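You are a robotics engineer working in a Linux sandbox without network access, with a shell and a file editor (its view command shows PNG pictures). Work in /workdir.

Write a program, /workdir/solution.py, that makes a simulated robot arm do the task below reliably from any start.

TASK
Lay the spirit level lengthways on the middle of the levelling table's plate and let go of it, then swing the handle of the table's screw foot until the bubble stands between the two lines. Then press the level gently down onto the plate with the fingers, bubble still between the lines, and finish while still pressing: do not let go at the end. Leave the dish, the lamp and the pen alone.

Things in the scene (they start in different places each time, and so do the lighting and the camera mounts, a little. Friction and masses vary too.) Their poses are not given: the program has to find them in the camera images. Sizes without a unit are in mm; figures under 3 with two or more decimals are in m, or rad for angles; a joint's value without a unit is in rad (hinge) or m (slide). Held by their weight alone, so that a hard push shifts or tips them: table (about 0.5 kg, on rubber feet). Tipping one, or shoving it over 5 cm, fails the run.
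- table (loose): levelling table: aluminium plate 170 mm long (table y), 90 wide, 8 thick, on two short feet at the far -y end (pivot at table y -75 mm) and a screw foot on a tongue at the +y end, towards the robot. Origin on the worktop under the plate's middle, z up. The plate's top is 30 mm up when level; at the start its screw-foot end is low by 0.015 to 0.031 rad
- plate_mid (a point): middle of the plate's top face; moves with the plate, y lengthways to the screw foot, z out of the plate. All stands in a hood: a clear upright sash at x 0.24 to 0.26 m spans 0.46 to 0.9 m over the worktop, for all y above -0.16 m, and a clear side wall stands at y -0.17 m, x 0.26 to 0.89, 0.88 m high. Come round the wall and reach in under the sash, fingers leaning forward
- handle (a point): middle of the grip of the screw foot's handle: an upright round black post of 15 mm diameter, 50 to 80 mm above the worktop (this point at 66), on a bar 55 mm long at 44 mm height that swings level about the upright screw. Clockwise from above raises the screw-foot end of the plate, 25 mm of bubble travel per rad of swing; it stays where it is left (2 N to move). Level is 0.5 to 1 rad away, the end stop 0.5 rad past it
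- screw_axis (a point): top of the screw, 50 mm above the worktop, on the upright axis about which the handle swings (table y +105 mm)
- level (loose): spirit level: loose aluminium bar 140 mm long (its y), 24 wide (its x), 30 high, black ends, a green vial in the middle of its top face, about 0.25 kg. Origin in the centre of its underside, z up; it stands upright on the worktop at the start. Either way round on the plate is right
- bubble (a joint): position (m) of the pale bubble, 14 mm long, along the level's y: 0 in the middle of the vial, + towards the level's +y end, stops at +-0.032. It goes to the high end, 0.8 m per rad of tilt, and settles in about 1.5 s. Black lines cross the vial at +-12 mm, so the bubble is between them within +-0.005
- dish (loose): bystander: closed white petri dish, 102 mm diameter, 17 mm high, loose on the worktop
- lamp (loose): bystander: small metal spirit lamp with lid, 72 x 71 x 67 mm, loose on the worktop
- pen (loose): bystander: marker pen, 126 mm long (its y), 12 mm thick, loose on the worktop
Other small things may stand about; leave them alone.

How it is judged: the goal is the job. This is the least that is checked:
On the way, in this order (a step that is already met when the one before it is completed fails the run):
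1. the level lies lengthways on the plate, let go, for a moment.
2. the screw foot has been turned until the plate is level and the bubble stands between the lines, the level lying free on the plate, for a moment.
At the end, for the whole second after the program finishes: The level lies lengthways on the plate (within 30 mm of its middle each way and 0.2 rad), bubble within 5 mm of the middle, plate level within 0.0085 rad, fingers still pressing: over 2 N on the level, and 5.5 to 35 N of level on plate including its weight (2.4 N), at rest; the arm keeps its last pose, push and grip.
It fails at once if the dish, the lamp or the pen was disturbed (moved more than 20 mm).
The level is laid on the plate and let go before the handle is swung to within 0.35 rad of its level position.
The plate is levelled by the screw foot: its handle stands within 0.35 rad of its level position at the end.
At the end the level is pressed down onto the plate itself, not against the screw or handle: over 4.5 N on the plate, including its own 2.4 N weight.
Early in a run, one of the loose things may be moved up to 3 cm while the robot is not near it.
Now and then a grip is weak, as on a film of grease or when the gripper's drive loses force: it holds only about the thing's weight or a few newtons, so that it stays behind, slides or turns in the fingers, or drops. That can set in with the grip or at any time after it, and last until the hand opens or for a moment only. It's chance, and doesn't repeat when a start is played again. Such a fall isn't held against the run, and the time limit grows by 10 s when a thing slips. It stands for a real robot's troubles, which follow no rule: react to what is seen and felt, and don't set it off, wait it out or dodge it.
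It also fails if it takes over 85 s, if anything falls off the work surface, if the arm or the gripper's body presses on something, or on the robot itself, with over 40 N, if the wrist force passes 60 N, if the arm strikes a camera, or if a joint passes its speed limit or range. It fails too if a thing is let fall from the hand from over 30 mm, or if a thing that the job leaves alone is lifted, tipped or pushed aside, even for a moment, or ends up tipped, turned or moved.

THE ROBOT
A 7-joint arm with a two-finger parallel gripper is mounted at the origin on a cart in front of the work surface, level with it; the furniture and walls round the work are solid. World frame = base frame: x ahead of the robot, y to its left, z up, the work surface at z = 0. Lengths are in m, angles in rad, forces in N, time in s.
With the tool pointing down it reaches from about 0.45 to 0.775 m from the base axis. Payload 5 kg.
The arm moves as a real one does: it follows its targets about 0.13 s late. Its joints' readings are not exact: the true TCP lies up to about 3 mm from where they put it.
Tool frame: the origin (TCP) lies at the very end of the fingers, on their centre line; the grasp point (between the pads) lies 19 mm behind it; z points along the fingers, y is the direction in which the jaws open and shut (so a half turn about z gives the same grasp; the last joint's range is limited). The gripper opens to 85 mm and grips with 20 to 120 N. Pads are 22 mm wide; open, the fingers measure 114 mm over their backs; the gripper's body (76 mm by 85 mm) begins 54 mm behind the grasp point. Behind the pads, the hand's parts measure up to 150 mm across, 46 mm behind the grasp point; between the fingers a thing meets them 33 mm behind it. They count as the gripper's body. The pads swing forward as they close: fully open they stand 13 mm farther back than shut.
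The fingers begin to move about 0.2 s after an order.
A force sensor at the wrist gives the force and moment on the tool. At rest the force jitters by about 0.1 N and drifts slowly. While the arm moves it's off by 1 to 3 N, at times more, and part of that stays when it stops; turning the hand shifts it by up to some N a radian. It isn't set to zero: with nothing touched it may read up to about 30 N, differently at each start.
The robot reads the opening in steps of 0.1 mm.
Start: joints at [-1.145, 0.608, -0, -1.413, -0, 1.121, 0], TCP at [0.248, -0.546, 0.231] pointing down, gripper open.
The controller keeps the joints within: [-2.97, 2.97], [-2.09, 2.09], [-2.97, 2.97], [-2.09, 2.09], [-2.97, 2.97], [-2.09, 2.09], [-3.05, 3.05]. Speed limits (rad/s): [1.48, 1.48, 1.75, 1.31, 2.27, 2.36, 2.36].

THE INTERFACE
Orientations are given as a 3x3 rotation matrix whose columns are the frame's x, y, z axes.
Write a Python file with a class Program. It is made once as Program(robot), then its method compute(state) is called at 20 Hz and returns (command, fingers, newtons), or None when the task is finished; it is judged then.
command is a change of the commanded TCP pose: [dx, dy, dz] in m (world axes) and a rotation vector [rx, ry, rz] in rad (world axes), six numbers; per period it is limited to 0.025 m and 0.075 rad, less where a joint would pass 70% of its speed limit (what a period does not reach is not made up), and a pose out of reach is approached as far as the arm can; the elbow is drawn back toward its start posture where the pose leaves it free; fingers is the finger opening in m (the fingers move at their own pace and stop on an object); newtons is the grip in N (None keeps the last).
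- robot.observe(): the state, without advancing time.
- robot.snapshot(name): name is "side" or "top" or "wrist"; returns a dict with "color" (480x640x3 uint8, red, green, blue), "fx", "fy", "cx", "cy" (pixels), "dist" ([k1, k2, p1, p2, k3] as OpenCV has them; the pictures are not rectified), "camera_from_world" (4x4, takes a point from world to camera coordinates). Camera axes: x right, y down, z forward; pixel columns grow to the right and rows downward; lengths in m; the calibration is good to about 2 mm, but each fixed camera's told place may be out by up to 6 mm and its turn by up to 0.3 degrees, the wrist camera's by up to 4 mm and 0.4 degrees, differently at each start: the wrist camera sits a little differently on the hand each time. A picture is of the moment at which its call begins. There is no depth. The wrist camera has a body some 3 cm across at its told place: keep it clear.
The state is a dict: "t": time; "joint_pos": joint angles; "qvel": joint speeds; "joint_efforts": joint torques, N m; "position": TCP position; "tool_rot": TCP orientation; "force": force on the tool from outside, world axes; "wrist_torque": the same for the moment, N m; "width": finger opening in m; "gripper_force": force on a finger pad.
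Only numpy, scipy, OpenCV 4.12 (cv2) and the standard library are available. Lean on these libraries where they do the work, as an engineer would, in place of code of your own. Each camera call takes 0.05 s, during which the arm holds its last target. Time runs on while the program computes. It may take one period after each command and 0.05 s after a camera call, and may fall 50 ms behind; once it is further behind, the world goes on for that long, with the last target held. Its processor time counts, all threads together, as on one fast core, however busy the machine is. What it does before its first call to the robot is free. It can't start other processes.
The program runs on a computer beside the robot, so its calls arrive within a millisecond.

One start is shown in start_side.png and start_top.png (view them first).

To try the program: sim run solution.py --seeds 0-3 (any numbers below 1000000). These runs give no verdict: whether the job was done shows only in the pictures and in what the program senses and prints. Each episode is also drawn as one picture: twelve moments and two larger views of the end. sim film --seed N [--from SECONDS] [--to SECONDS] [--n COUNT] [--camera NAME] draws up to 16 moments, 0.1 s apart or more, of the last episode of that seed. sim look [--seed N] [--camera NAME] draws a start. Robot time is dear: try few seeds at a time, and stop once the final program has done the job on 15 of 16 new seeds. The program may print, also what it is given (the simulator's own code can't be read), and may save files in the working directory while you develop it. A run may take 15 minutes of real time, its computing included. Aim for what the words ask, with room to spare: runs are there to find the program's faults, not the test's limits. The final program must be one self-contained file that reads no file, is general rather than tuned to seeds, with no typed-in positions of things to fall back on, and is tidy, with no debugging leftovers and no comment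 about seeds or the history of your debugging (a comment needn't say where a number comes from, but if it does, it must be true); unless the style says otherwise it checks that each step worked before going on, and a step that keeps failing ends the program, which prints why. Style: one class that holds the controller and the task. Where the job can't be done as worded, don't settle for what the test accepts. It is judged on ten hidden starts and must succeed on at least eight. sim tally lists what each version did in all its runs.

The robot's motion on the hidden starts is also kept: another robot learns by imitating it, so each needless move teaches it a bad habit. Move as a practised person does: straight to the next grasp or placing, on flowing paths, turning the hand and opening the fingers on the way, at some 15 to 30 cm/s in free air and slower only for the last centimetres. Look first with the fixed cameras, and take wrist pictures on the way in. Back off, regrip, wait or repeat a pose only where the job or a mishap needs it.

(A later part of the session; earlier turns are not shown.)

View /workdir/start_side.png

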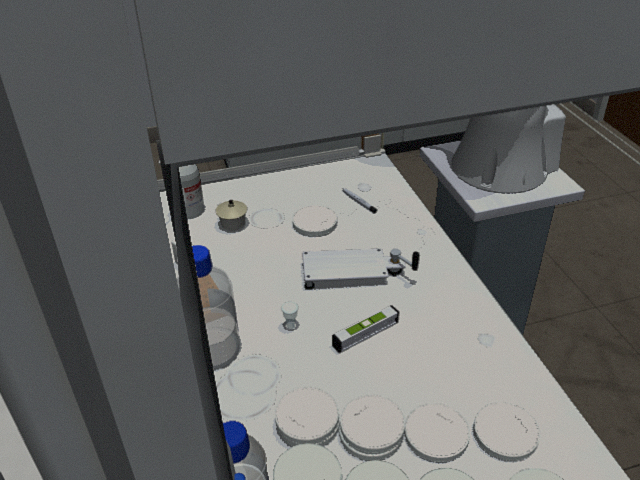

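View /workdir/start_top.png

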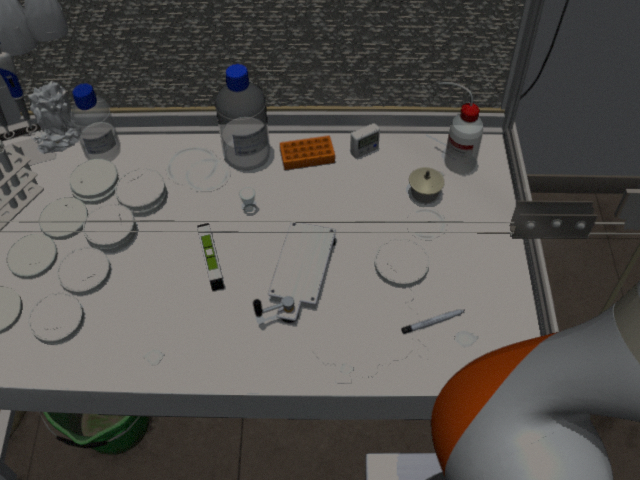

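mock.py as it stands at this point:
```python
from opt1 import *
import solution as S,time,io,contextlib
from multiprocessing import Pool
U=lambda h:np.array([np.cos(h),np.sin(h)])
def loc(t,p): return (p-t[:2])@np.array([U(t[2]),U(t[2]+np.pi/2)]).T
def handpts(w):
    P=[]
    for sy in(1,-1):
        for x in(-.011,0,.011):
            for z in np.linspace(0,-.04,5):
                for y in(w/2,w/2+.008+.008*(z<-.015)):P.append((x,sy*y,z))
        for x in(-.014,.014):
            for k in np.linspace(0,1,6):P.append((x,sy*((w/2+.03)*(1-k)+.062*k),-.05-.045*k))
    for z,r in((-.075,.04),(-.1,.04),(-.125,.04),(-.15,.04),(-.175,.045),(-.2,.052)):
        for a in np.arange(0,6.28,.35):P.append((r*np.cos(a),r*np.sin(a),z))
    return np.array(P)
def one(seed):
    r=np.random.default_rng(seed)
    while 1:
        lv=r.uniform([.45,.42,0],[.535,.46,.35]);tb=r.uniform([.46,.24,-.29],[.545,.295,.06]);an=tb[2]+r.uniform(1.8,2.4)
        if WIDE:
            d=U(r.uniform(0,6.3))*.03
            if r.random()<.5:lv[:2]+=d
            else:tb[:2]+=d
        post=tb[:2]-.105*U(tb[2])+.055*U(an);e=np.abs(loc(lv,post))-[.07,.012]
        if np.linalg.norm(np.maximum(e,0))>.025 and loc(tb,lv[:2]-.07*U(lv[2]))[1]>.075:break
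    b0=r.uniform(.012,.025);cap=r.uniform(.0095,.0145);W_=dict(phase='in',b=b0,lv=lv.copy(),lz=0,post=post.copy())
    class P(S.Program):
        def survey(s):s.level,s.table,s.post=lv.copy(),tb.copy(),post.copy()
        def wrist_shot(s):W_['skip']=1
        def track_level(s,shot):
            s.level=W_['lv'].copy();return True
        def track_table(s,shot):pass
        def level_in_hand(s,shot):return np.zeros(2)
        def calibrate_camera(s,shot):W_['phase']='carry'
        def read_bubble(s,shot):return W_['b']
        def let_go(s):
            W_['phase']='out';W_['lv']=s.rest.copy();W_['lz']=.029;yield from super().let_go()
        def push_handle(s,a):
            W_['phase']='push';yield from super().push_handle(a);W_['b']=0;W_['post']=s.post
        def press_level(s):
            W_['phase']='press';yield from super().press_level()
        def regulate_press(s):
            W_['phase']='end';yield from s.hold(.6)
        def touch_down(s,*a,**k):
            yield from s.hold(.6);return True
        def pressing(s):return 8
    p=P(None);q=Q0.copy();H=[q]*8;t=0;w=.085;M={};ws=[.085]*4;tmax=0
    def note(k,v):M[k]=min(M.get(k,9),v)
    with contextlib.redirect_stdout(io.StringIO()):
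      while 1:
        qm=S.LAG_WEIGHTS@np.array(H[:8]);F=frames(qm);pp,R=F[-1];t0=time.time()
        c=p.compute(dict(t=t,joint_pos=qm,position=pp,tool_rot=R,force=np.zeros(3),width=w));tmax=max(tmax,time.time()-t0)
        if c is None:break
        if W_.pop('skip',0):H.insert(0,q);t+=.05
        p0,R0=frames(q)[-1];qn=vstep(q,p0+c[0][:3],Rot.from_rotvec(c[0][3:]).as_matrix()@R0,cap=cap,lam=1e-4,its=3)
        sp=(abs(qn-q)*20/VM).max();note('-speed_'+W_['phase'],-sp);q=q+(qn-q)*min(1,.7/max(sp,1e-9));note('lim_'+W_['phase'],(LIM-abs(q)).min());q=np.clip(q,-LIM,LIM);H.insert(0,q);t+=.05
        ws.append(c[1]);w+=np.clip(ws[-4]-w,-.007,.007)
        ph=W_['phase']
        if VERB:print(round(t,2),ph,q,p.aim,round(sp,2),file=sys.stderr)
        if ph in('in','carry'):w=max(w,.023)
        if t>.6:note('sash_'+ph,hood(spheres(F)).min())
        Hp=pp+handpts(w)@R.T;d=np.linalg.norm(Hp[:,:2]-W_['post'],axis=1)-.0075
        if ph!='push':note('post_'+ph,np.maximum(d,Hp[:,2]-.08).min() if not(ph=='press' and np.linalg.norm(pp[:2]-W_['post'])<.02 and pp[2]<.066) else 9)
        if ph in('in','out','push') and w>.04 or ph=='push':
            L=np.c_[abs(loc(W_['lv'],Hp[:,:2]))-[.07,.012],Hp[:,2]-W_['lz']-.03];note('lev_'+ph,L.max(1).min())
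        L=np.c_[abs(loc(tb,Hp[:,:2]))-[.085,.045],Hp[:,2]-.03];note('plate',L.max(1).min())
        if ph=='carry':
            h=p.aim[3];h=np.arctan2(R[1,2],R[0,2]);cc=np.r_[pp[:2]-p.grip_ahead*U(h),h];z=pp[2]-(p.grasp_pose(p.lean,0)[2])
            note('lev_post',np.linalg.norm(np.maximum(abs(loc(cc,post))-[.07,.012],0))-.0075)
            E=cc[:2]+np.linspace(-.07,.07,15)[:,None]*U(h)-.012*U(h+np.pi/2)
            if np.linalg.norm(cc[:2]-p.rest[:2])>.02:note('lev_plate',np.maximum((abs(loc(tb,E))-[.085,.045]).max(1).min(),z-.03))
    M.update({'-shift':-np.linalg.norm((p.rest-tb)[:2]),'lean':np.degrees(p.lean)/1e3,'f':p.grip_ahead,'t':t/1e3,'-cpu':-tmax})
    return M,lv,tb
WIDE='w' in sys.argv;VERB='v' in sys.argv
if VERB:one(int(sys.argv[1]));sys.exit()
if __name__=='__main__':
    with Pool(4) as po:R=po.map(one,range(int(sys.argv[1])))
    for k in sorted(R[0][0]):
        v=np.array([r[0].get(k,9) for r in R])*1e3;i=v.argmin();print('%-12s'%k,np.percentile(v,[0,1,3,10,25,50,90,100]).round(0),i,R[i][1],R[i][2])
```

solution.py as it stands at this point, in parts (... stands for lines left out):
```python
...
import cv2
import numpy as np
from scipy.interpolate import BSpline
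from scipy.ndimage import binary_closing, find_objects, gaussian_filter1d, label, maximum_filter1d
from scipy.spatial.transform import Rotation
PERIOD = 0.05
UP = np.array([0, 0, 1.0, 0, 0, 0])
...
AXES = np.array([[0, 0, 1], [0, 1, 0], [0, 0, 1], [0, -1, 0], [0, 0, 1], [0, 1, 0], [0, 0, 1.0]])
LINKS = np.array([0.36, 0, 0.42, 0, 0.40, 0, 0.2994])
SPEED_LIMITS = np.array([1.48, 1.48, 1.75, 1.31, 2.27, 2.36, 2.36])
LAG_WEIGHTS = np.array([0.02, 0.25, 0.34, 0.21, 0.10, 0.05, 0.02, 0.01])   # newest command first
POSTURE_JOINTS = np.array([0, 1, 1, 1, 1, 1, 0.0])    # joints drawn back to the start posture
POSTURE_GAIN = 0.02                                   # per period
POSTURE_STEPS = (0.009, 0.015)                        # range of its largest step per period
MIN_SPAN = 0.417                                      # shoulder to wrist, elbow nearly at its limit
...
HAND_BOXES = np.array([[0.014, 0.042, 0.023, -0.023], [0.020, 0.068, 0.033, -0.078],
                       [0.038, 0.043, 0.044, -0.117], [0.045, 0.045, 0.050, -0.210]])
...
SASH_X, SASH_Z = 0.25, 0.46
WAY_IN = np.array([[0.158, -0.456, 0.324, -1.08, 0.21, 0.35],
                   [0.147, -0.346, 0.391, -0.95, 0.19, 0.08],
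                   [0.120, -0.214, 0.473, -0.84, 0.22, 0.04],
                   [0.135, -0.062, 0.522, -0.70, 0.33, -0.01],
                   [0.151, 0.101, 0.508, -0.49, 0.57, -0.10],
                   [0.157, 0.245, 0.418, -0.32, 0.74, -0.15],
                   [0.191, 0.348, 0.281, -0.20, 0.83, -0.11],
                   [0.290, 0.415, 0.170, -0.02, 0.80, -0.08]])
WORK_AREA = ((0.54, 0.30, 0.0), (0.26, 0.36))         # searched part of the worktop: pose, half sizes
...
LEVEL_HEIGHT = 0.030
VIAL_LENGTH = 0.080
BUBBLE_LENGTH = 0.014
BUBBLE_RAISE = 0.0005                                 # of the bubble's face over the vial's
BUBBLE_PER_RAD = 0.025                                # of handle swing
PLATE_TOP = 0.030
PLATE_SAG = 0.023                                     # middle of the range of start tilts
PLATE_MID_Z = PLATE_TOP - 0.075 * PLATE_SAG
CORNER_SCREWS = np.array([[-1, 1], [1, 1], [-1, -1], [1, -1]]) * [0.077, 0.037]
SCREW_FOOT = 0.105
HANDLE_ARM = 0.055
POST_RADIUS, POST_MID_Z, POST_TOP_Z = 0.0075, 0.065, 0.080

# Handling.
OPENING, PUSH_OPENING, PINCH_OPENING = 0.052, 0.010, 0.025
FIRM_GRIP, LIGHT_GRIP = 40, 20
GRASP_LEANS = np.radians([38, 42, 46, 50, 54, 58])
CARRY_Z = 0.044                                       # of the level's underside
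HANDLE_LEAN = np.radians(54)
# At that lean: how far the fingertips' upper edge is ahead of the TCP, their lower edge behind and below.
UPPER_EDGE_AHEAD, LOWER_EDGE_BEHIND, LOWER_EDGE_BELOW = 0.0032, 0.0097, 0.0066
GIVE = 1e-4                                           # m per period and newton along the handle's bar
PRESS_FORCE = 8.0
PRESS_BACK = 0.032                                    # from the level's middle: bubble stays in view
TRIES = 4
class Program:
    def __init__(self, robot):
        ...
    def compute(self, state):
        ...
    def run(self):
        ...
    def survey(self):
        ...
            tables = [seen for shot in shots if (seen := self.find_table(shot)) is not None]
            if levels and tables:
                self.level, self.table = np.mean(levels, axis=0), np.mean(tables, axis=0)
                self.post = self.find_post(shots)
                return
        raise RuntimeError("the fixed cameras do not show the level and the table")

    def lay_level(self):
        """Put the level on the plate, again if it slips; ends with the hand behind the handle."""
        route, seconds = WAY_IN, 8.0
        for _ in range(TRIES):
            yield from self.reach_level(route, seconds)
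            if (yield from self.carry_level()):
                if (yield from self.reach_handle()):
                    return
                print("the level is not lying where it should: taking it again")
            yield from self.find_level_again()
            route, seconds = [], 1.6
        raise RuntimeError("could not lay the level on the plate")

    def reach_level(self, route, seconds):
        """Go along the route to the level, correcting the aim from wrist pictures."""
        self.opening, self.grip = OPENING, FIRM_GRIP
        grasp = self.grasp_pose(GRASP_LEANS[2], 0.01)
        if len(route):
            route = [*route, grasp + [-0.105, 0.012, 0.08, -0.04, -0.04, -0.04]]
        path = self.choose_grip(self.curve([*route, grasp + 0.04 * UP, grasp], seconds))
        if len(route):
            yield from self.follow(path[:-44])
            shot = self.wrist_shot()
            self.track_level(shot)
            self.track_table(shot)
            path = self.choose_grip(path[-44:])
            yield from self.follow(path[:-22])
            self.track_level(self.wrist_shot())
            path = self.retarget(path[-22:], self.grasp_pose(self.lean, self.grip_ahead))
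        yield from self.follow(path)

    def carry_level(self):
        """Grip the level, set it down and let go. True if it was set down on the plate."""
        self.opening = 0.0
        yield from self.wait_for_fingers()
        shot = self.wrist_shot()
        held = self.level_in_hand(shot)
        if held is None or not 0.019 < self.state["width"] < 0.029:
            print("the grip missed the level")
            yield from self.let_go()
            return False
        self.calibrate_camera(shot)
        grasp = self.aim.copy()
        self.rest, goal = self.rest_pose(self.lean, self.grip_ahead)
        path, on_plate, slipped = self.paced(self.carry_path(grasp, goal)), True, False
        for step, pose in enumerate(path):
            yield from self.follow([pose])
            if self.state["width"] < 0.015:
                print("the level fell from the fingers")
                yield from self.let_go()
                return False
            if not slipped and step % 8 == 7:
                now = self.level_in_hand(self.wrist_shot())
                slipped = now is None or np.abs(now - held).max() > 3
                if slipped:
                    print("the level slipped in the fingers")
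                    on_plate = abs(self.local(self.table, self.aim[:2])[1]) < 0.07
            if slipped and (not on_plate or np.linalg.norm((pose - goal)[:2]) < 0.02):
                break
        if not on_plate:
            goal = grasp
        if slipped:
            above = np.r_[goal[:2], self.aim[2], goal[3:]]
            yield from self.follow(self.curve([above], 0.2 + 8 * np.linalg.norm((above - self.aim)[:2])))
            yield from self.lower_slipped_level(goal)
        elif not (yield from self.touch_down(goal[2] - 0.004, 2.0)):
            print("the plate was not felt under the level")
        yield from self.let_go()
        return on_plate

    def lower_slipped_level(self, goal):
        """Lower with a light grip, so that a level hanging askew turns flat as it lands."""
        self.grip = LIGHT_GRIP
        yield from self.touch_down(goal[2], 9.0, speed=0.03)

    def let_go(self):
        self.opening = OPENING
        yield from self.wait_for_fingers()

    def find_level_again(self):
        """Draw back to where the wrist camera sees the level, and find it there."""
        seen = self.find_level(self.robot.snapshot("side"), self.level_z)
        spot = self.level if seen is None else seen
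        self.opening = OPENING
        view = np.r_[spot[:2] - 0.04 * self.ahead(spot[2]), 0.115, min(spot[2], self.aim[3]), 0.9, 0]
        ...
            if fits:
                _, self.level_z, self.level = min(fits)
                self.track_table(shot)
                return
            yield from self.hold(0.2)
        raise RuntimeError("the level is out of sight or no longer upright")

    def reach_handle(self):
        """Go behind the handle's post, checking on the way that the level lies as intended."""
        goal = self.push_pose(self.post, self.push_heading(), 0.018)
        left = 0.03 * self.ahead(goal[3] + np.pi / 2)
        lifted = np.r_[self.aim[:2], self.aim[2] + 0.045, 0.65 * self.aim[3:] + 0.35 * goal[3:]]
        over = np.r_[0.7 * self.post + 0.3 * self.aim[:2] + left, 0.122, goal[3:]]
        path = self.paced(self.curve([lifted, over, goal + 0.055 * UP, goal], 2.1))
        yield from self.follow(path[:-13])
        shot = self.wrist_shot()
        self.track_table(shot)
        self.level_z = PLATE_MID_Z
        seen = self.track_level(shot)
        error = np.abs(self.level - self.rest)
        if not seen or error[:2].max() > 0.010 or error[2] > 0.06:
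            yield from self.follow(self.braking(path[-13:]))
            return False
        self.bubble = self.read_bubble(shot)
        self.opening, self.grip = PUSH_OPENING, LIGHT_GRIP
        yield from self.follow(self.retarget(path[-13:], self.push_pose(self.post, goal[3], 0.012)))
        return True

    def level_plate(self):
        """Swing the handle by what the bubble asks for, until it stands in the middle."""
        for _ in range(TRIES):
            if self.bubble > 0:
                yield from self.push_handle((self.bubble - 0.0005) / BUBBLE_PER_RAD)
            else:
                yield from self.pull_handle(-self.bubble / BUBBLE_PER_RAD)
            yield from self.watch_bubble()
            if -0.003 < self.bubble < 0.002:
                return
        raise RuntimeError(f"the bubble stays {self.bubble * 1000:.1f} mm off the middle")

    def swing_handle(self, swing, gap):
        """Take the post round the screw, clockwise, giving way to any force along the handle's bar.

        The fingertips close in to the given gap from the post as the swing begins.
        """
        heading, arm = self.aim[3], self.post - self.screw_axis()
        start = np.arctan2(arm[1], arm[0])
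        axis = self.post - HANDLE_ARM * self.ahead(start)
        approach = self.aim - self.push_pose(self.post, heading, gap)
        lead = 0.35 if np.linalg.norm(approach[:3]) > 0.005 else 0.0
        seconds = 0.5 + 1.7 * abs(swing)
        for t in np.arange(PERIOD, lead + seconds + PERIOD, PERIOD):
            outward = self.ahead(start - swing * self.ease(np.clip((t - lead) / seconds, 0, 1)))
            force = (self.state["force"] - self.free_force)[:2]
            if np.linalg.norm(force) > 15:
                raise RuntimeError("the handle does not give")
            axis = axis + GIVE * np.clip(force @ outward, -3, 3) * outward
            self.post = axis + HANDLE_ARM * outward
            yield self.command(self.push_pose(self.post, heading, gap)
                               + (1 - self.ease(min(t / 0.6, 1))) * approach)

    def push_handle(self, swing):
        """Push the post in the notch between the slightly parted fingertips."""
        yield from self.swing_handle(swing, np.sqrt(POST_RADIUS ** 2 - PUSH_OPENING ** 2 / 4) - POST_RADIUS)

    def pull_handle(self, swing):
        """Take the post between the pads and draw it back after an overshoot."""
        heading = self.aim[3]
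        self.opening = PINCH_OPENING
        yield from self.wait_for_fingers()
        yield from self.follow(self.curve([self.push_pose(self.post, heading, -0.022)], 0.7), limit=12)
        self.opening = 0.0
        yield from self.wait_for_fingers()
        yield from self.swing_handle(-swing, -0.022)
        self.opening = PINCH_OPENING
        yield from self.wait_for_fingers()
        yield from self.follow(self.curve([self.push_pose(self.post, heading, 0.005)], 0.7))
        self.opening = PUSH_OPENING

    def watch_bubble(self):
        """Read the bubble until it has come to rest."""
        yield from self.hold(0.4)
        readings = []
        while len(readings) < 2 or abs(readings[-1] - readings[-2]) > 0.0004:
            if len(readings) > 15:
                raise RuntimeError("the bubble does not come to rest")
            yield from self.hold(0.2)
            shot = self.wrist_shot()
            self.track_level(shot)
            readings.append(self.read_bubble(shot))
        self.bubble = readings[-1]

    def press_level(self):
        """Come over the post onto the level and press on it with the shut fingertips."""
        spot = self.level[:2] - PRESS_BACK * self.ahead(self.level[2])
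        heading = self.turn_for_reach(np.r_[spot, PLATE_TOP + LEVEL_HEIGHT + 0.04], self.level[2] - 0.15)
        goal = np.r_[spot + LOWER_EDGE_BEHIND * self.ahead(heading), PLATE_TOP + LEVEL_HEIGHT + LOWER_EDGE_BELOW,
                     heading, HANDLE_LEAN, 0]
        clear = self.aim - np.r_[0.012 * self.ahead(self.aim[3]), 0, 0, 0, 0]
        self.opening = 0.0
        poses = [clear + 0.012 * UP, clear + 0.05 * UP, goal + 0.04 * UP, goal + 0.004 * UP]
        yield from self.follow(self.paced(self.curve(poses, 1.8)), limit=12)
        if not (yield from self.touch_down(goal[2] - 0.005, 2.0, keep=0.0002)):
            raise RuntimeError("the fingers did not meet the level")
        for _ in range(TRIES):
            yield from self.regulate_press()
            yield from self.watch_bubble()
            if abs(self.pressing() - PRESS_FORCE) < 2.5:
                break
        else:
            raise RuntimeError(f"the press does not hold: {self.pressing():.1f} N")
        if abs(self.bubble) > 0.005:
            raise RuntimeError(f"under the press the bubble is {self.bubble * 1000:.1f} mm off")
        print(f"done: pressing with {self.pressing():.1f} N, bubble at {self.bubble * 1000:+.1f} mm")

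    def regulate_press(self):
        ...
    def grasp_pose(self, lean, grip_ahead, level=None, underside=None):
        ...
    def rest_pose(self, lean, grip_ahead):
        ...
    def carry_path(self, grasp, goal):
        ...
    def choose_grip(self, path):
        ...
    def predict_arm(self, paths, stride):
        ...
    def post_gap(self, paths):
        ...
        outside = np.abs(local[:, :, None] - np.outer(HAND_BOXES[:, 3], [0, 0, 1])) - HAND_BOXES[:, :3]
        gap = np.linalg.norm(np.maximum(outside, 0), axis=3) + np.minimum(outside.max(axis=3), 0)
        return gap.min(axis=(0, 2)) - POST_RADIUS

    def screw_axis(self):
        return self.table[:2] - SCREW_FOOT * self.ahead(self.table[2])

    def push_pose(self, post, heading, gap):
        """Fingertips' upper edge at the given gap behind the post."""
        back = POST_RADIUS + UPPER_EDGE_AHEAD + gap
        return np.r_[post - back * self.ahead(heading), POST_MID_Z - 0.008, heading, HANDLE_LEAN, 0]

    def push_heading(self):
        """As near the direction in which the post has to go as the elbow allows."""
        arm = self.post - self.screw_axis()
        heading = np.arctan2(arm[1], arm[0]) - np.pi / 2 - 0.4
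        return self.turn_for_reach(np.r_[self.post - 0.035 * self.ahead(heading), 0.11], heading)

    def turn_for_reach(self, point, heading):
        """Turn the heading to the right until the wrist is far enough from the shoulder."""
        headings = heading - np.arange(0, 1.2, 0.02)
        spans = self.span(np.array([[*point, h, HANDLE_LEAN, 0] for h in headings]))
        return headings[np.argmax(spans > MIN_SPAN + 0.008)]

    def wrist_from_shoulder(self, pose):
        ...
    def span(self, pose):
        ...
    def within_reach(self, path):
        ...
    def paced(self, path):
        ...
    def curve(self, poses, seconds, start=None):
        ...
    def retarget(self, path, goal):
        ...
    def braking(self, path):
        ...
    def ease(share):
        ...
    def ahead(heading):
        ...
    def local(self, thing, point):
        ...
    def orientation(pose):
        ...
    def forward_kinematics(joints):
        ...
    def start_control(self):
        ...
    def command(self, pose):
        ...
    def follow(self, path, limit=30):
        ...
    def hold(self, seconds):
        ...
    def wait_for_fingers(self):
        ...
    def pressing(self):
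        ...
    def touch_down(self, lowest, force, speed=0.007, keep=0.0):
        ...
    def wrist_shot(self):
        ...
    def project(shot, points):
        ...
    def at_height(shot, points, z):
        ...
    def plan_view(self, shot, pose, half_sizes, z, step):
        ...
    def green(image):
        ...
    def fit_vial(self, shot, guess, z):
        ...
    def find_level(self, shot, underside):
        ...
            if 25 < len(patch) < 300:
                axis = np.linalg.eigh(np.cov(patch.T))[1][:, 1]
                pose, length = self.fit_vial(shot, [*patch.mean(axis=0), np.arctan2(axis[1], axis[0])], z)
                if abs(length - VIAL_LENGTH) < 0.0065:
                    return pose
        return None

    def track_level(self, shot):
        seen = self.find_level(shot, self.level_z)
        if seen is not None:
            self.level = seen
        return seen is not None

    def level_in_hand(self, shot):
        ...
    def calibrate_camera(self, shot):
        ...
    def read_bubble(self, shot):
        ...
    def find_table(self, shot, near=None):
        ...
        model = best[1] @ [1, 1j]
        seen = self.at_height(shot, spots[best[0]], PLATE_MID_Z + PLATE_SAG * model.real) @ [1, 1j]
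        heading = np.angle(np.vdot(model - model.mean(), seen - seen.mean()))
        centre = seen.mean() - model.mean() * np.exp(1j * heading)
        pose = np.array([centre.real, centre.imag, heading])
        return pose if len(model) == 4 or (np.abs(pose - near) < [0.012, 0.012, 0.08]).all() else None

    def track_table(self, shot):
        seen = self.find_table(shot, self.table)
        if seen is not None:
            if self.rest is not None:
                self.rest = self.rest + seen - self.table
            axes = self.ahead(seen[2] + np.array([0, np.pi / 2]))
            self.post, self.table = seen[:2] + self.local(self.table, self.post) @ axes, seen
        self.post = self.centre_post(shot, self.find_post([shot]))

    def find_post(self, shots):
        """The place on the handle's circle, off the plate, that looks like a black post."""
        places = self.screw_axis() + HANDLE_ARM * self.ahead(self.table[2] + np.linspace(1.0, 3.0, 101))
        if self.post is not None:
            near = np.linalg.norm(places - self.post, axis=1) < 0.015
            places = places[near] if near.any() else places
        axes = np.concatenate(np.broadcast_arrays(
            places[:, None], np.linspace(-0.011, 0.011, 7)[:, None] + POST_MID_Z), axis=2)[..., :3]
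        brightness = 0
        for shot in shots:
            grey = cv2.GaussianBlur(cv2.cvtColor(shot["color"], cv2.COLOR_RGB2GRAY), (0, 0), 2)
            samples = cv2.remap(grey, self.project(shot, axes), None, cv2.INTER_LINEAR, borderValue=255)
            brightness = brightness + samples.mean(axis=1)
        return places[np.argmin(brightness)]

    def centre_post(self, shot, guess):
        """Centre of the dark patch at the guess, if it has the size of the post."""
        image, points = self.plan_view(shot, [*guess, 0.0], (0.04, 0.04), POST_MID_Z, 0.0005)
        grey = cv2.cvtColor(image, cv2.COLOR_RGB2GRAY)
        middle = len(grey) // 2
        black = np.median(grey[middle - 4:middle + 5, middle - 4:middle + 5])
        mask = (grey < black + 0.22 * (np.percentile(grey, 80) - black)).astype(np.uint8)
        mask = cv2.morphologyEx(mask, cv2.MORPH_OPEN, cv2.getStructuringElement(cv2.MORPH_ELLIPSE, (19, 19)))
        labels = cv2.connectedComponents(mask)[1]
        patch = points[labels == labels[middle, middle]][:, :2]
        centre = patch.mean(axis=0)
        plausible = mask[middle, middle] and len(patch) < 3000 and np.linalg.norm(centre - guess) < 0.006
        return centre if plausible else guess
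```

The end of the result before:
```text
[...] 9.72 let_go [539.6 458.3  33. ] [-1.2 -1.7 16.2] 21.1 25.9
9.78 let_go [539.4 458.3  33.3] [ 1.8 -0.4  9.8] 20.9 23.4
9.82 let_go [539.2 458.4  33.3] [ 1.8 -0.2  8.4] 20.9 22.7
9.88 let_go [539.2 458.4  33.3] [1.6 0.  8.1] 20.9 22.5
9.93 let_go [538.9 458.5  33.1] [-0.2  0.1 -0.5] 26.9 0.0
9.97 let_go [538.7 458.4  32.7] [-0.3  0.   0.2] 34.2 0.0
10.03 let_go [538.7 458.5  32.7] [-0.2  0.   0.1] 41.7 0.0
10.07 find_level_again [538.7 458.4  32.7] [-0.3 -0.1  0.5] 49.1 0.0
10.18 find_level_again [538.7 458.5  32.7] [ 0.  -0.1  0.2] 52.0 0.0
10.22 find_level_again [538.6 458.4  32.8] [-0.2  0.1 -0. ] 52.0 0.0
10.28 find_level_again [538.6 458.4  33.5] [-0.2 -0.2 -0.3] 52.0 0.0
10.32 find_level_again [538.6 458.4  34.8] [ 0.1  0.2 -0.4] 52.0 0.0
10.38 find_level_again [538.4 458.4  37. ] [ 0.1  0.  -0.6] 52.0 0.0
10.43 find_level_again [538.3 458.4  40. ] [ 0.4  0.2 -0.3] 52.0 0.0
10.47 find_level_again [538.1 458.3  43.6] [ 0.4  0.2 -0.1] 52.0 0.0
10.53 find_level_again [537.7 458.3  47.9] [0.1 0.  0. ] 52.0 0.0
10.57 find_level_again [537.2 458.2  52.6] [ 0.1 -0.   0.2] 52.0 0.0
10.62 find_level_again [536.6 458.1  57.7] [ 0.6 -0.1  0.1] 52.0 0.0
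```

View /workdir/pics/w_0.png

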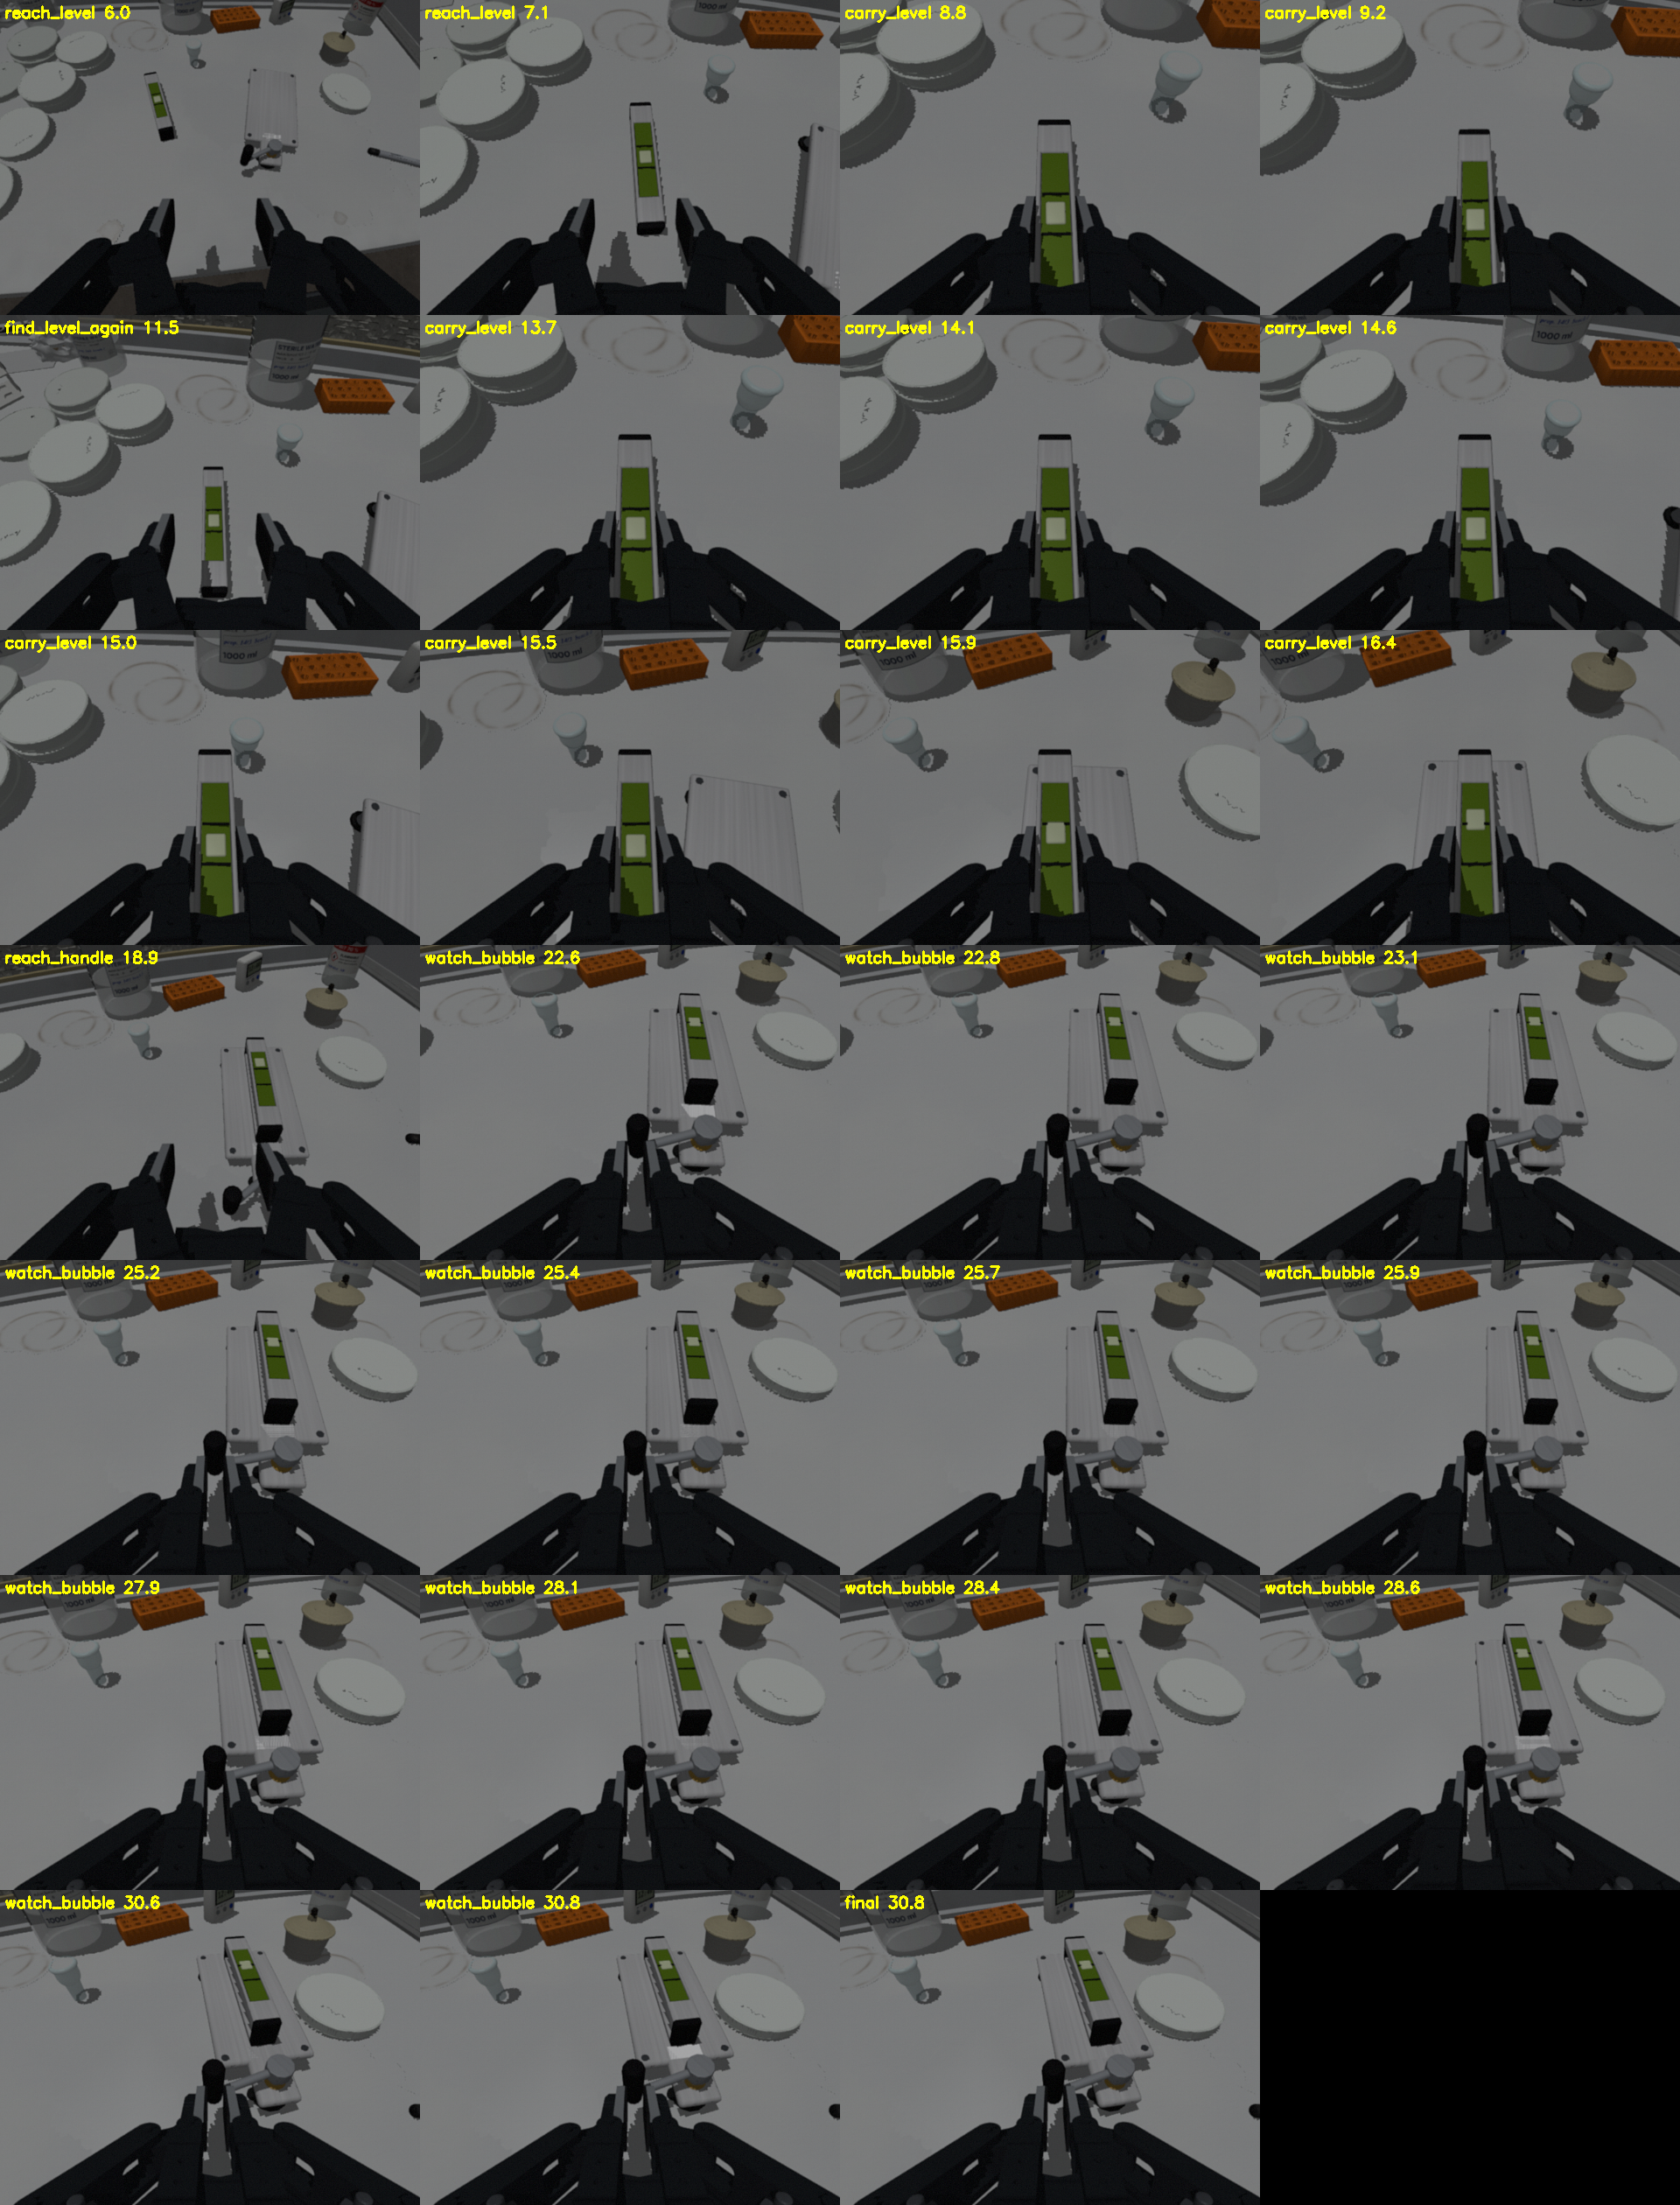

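```bash
cd /workdir; cp solution.py v1.py; python3 - <<'E'
s=open('solution.py').read()
def rep(a,b):
    global s
    assert s.count(a)==1,a
    s=s.replace(a,b)
def between(a,b,new):
    global s
    i=s.index(a);j=s.index(b,i);s=s[:i]+new+s[j:]
between("OPENING, PUSH_OPENING","TRIES =",'''OPENING, POST_OPENING = 0.052, 0.038
FIRM_GRIP, LIGHT_GRIP = 40, 20
GRASP_LEANS = np.radians([38, 42, 46, 50, 54, 58])
CARRY_Z = 0.044                                       # of the level's underside
HANDLE_LEAN = np.radians(58)
POST_DEPTH, POST_GRIP_Z = 0.013, 0.063                # TCP beyond the post, and clear above the bar
GIVE = np.array([1e-4, 1e-4, 1e-5])                   # m per period and newton while swinging the handle
TIP_BEHIND, TIP_BELOW = 0.0092, 0.0072                # fingertips' lower edge from the TCP, at that lean
PRESS_FORCE = 8.0
PRESS_BACK = 0.032                                    # from the level's middle: bubble stays in view
''')
between("    def lay_level(","    def reach_level(",'''    def lay_level(self):
        """Put the level on the plate, again if it slips; ends with the fingers round the handle's post."""
        yield from self.reach_level(WAY_IN, 8.0)
        for _ in range(TRIES):
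            grasp = self.aim.copy()
            outcome = yield from self.carry_level()
            if outcome == "stayed behind":
                yield from self.follow(self.curve([grasp], 0.5))
            elif outcome == "on the plate" and (yield from self.reach_handle()):
                return
            else:
                yield from self.find_level_again()
                yield from self.reach_level([], 1.4)
        raise RuntimeError("could not lay the level on the plate")

''')
between("    def carry_level(","    def let_go(",'''    def carry_level(self):
        """Grip the level, carry it to the plate, set it down and let go. Returns what became of it."""
        self.opening, self.grip = 0.0, FIRM_GRIP
        yield from self.wait_for_fingers()
        shot = self.wrist_shot()
        held = self.level_in_hand(shot)
        if held is None or not 0.019 < self.state["width"] < 0.029:
            print("the grip missed the level")
            yield from self.let_go()
            return "elsewhere"
        self.calibrate_camera(shot)
        grasp = self.aim.copy()
        self.rest, goal = self.rest_pose(self.lean, self.grip_ahead)
        path = self.paced(self.carry_path(grasp, goal))
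        for step, pose in enumerate(path):
            yield from self.follow([pose])
            slipped = self.state["width"] < 0.019 or self.state["gripper_force"] < FIRM_GRIP / 3
            if not slipped and step % 8 == 6:
                now = self.level_in_hand(self.wrist_shot())
                slipped = now is None or np.abs(now - held).max() > 3
            if slipped:
                print("the level is slipping in the fingers")
                return (yield from self.save_level(path[step:], grasp, goal))
        if not (yield from self.touch_down(goal[2] - 0.004, 2.0)):
            print("the plate was not felt under the level")
        yield from self.let_go()
        return "on the plate"

    def save_level(self, path, grasp, goal):
        """Set a slipping level down at once: on the plate if it is that near, else on the worktop."""
        if self.state["position"][2] < grasp[2] + 0.010 and self.level_z == 0:
            self.aim[:3] = self.state["position"]
            yield from self.let_go()
            return "stayed behind"
        near_plate = abs(self.local(self.table, self.aim[:2])[1]) < 0.085
        for pose in path if near_plate else []:
            if self.state["width"] < 0.019 or abs(self.local(self.table, pose[:2])[1]) < 0.004:
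                break
            yield from self.follow([pose])
        # A light grip lets a level that hangs askew turn flat as it lands.
        self.grip = LIGHT_GRIP
        yield from self.hold(0.2)
        if self.state["width"] > 0.019:
            yield from self.touch_down(goal[2] if near_plate else grasp[2], 5.0, speed=0.015)
        held = self.state["width"] > 0.019
        yield from self.let_go()
        return "on the plate" if near_plate and held else "elsewhere"

''')
between("    def reach_handle(","    def watch_bubble(",'''    def reach_handle(self):
        """Go to the handle's post. False if, seen on the way, the level does not lie as intended."""
        goal = self.post_pose(self.turn_for_reach(np.r_[self.post, POST_GRIP_Z + 0.03], self.table[2] + 0.1))
        left = 0.02 * self.ahead(goal[3] + np.pi / 2)
        lifted = np.r_[self.aim[:2], self.aim[2] + 0.045, 0.65 * self.aim[3:] + 0.35 * goal[3:]]
        across = np.r_[0.6 * goal[:2] + 0.4 * self.aim[:2] + left, 0.112, goal[3:]]
        path = self.paced(self.curve([lifted, across, goal + 0.045 * UP, goal], 2.1))
        yield from self.follow(path[:-13])
        shot = self.wrist_shot()
        self.track_table(shot)
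        self.level_z = PLATE_MID_Z
        seen = self.track_level(shot)
        error = np.abs(self.level - self.rest)
        if not seen or error[:2].max() > 0.010 or error[2] > 0.06:
            print("the level is not lying where it should")
            yield from self.follow(self.braking(path[-13:]))
            return False
        self.opening = POST_OPENING
        yield from self.follow(self.retarget(path[-13:], self.post_pose(goal[3])))
        return True

    def level_plate(self):
        """Grip the post and swing it by what the bubble asks for; take a new grip if that falls short."""
        start = self.table[:2].copy()
        for _ in range(TRIES):
            self.opening, self.grip = 0.0, FIRM_GRIP
            yield from self.wait_for_fingers()
            if abs(self.state["width"] - 2 * POST_RADIUS) < 0.004:
                self.bubble = self.read_bubble(self.wrist_shot())
                held = yield from self.swing_handle(self.bubble / BUBBLE_PER_RAD)
                self.opening = POST_OPENING
                yield from self.watch_bubble()
                if abs(self.bubble) < 0.0025:
                    return
                print(f"the bubble is at {self.bubble * 1000:+.1f} mm" + ("" if held else ": weak grip"))
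            else:
                print("the grip missed the post")
            yield from self.find_post_again()
            if np.linalg.norm(self.table[:2] - start) > 0.02:
                raise RuntimeError("the table slides when the handle is swung")
        raise RuntimeError("could not bring the bubble to the middle")

    def swing_handle(self, swing):
        """Turn hand and handle together, clockwise about the screw. False if the grip fails.

        The table slides under little more force than the handle needs, so the hand works with a
        couple and gives way to any force.
        """
        heading, arm = self.aim[3], self.post - self.screw_axis()
        angle = np.arctan2(arm[1], arm[0])
        axis = self.post - HANDLE_ARM * self.ahead(angle)
        bias = self.state["tool_rot"].T @ self.free_force
        offset = np.zeros(6)
        seconds = 0.5 + 1.9 * abs(swing)
        for turned in swing * self.ease(np.linspace(0, 1, round(seconds / PERIOD))):
            self.free_force = self.state["tool_rot"] @ bias
            force = self.state["force"] - self.free_force
            if np.linalg.norm(force) > 20:
                raise RuntimeError("the handle does not give")
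            if self.state["gripper_force"] < FIRM_GRIP / 3:
                return False
            offset[:3] += GIVE * np.clip(force - np.clip(force, -1, 1), -4, 4)
            self.post = axis + offset[:2] + HANDLE_ARM * self.ahead(angle - turned)
            yield self.command(self.post_pose(heading - turned) + offset[2] * UP)
        yield from self.hold(0.05)
        return True

    def find_post_again(self):
        """Rise off the post, look for it and come down round it afresh."""
        self.opening = OPENING
        yield from self.wait_for_fingers()
        yield from self.follow(self.curve([self.aim + 0.04 * UP], 0.7))
        shot = self.wrist_shot()
        self.track_table(shot, post_within=0.06)
        self.track_level(shot)
        self.opening = POST_OPENING
        goal = self.post_pose(self.turn_for_reach(np.r_[self.post, POST_GRIP_Z + 0.03], self.aim[3] + 0.3))
        yield from self.follow(self.paced(self.curve([goal + 0.04 * UP, goal], 1.1)))

''')
between("    def press_level(","        if not (yield from self.touch_down(goal[2] - 0.005",'''    def press_level(self):
        """Come off the post and onto the level, and press on it with the shut fingertips."""
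        spot = self.level[:2] - PRESS_BACK * self.ahead(self.level[2])
        heading = self.turn_for_reach(np.r_[spot, PLATE_TOP + LEVEL_HEIGHT + 0.04], self.level[2] - 0.2)
        goal = np.r_[spot + TIP_BEHIND * self.ahead(heading), PLATE_TOP + LEVEL_HEIGHT + TIP_BELOW,
                     heading, HANDLE_LEAN, 0]
        poses = [self.aim + 0.045 * UP, goal + 0.045 * UP, goal + 0.004 * UP]
        path = self.paced(self.curve(poses, 1.2 + 1.1 * abs(heading - self.aim[3])))
        clear = np.argmax(path[:, 2] > POST_TOP_Z + TIP_BELOW)
        yield from self.follow(path[:clear], limit=12)
        self.opening, self.grip = 0.0, FIRM_GRIP
        yield from self.follow(path[clear:], limit=12)
''')
between("    def push_pose(","    def turn_for_reach(",'''    def post_pose(self, heading):
        return np.r_[self.post + POST_DEPTH * self.ahead(heading), POST_GRIP_Z, heading, HANDLE_LEAN, 0]

''')
between("    def track_table(","        axes = np.concatenate(",'''    def track_table(self, shot, post_within=0.015):
        """Update the table and the post from a picture, as far as it shows them."""
        seen = self.find_table(shot, self.table)
        if seen is not None:
            if self.rest is not None:
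                self.rest = self.rest + seen - self.table
            axes = self.ahead(seen[2] + np.array([0, np.pi / 2]))
            self.post, self.table = seen[:2] + self.local(self.table, self.post) @ axes, seen
        places = self.handle_circle()
        places = places[np.argsort(np.linalg.norm(places - self.post, axis=1))]
        for guess in places[:round(2 * post_within / 0.0011):3]:
            centre = self.centre_post(shot, guess)
            if centre is not None:
                self.post = centre
                return

    def handle_circle(self):
        """Places, 1.1 mm apart, where the post may stand."""
        return self.screw_axis() + HANDLE_ARM * self.ahead(self.table[2] + np.arange(0.6, 3.0, 0.02))

    def find_post(self, shots):
        """The place on the handle's circle that looks blackest in all of the pictures."""
        places = self.handle_circle()
''')
rep('''"""Centre of the dark patch at the guess, if it has the size of the post."""''','''"""Centre of the black patch at the guess, if it has the size and the place of the post."""''')
between("        image, points = self.plan_view(shot, [*guess, 0.0]","XXXX" if 0 else "        return centre if plausible",'''        image, points = self.plan_view(shot, [*guess, 0.0], (0.035, 0.035), POST_MID_Z, 0.0007)
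        grey = cv2.cvtColor(image, cv2.COLOR_RGB2GRAY)
        middle = len(grey) // 2
        black, light = np.median(grey[middle - 3:middle + 4, middle - 3:middle + 4]), np.percentile(grey, 85)
        if black > 0.4 * light:
            return None
        mask = (grey < black + 0.2 * (light - black)).astype(np.uint8)
        mask = cv2.morphologyEx(mask, cv2.MORPH_OPEN, cv2.getStructuringElement(cv2.MORPH_ELLIPSE, (13, 13)))
        labels = cv2.connectedComponents(mask)[1]
        patch = points[labels == labels[middle, middle]][:, :2]
        centre = patch.mean(axis=0)
        width, length = 4 * np.sqrt(np.linalg.eigvalsh(np.cov(patch.T)))
        radius = np.linalg.norm(centre - self.screw_axis())
        plausible = 0.012 < width < 0.021 and length < 0.056 and abs(radius - HANDLE_ARM) < 0.005
''')
rep("return centre if plausible else guess","return centre if mask[middle, middle] and plausible else None")
open('solution.py','w').write(s)

s=open('mock.py').read()
s=s.replace('''        def push_handle(s,a):
            W_['phase']='push';yield from super().push_handle(a);W_['b']=0;W_['post']=s.post''','''        def swing_handle(s,a):
            W_['phase']='push';yield from super().swing_handle(a);W_['b']=0;W_['post']=s.post;return True''')
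s=s.replace("def track_table(s,shot)","def track_table(s,shot,**k)").replace("width=w))","width=w,gripper_force=40))")
s=s.replace("w=max(w,.023)\n","w=max(w,.023)\n        if ph in('out','push'):w=max(w,.015)\n").replace("if ph!='push':note","if ph!='push' and (ph!='out' or w>.037):note")
s=s.replace("'t':t/1e3","'t':t/1e3,'head':W_['h']/10").replace("W_['phase']='press';","W_['phase']='press';W_['h']=s.aim[3];")
open('mock.py','w').write(s)
s=open('wrap.txt').read().replace("push_handle pull_handle","swing_handle find_post_again level_plate save_level").replace("def track_table(s,sh):\n        super().track_table(sh)","def track_table(s,sh,**k):\n        s.cp=None;super().track_table(sh,**k)").replace("'post',s.post,","'post',s.post,s.cp is not None,")
s=s.replace("    def track_level(","    def centre_post(s,*a):\n        s.cp=super().centre_post(*a);return s.cp\n    def track_level(")
open('wrap.txt','w').write(s)
E
python3 mock.py 200
```

```text
-cpu         [-127. -107.  -96.  -73.  -62.  -58.  -56.  -54.] 11 [0.46 0.44 0.21] [0.46 0.25 0.03]
-shift       [-8. -4. -3. -0. -0. -0.  0.  0.] 131 [0.5  0.44 0.19] [0.47 0.24 0.05]
-speed_carry [-526. -459. -409. -341. -285. -227. -162. -109.] 105 [0.5  0.46 0.03] [ 0.5   0.26 -0.22]
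-speed_end   [-50. -48. -45. -40. -36. -33. -29. -18.] 70 [0.48 0.45 0.11] [ 0.54  0.28 -0.13]
-speed_in    [-477. -477. -477. -477. -477. -477. -477. -477.] 8 [0.48 0.46 0.11] [ 0.53  0.29 -0.15]
-speed_out   [-514. -507. -504. -501. -495. -464. -371. -316.] 2 [0.47 0.43 0.28] [ 0.47  0.27 -0.04]
-speed_press [-508. -507. -507. -505. -502. -497. -426. -323.] 172 [0.46 0.46 0.21] [ 0.49  0.27 -0.16]
-speed_push  [-433. -419. -411. -398. -380. -361. -328. -306.] 60 [0.48 0.42 0.02] [ 0.54  0.29 -0.1 ]
f            [10. 10. 10. 10. 10. 10. 46. 46.] 1 [0.49 0.46 0.05] [ 0.54  0.26 -0.14]
head         [-137. -137. -132. -122. -114.  -97.  -78.  -59.] 61 [0.48 0.45 0.23] [0.52 0.26 0.06]
lean         [38. 38. 38. 42. 42. 46. 46. 54.] 2 [0.47 0.43 0.28] [ 0.47  0.27 -0.04]
lev_in       [ 1.  3.  3.  7.  7.  7. 10. 10.] 39 [0.49 0.44 0.05] [ 0.49  0.27 -0.01]
lev_out      [2. 3. 4. 8. 8. 8. 9. 9.] 39 [0.49 0.44 0.05] [ 0.49  0.27 -0.01]
lev_plate    [11. 11. 11. 11. 12. 12. 13. 14.] 66 [0.53 0.45 0.03] [0.51 0.27 0.01]
lev_post     [21. 25. 35. 41. 47. 56. 66. 76.] 103 [0.48 0.43 0.06] [ 0.53  0.29 -0.25]
lev_push     [ 7.  8. 12. 13. 17. 22. 31. 35.] 59 [0.5  0.45 0.04] [ 0.49  0.25 -0.23]
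lim_carry    [  9.  10.  11.  15.  23.  45. 155. 286.] 89 [0.5  0.45 0.26] [0.46 0.27 0.03]
lim_end      [ 62.  64.  66.  70.  74.  85. 211. 294.] 28 [0.52 0.46 0.27] [ 0.46  0.24 -0.17]
lim_in       [65. 65. 65. 65. 65. 65. 65. 65.] 190 [0.5  0.42 0.35] [0.52 0.27 0.02]
lim_out      [  8.   8.   8.   9.  14.  32.  61. 147.] 11 [0.46 0.44 0.21] [0.46 0.25 0.03]
lim_press    [ 61.  62.  64.  68.  72.  83. 208. 292.] 2 [0.47 0.43 0.28] [ 0.47  0.27 -0.04]
lim_push     [ 57.  58.  62.  64.  67.  71.  82. 169.] 125 [0.52 0.44 0.14] [ 0.48  0.25 -0.02]
plate        [ 7.  7.  7.  7.  7.  7.  9. 12.] 31 [0.53 0.42 0.24] [ 0.5   0.28 -0.28]
post_carry   [12. 13. 17. 19. 25. 30. 47. 62.] 38 [0.49 0.43 0.25] [ 0.51  0.29 -0.28]
post_end     [-1.  2.  5.  5.  6.  8. 12. 16.] 11 [0.46 0.44 0.21] [0.46 0.25 0.03]
post_in      [12. 14. 17. 21. 30. 44. 75. 96.] 38 [0.49 0.43 0.25] [ 0.51  0.29 -0.28]
post_out     [ 8.  9.  9.  9. 10. 11. 11. 11.] 131 [0.5  0.44 0.19] [0.47 0.24 0.05]
post_press   [-1.  2.  4.  5.  5.  6.  8.  9.] 11 [0.46 0.44 0.21] [0.46 0.25 0.03]
sash_carry   [ 30.  42.  49.  56.  70.  91. 105. 130.] 54 [0.47 0.44 0.03] [ 0.51  0.24 -0.13]
sash_end     [ 78.  78.  78.  80.  83.  88. 101. 107.] 44 [0.46 0.43 0.14] [0.54 0.25 0.01]
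sash_in      [36. 36. 39. 44. 53. 54. 54. 54.] 125 [0.52 0.44 0.14] [ 0.48  0.25 -0.02]
sash_out     [ 30.  42.  50.  70.  87. 101. 107. 113.] 103 [0.48 0.43 0.06] [ 0.53  0.29 -0.25]
sash_press   [56. 56. 59. 61. 64. 69. 78. 84.] 44 [0.46 0.43 0.14] [0.54 0.25 0.01]
sash_push    [ 89.  95.  98. 104. 107. 110. 121. 132.] 61 [0.48 0.45 0.23] [0.52 0.26 0.06]
t            [21. 21. 21. 21. 22. 22. 23. 24.] 119 [0.53 0.45 0.29] [ 0.47  0.28 -0.28]
```

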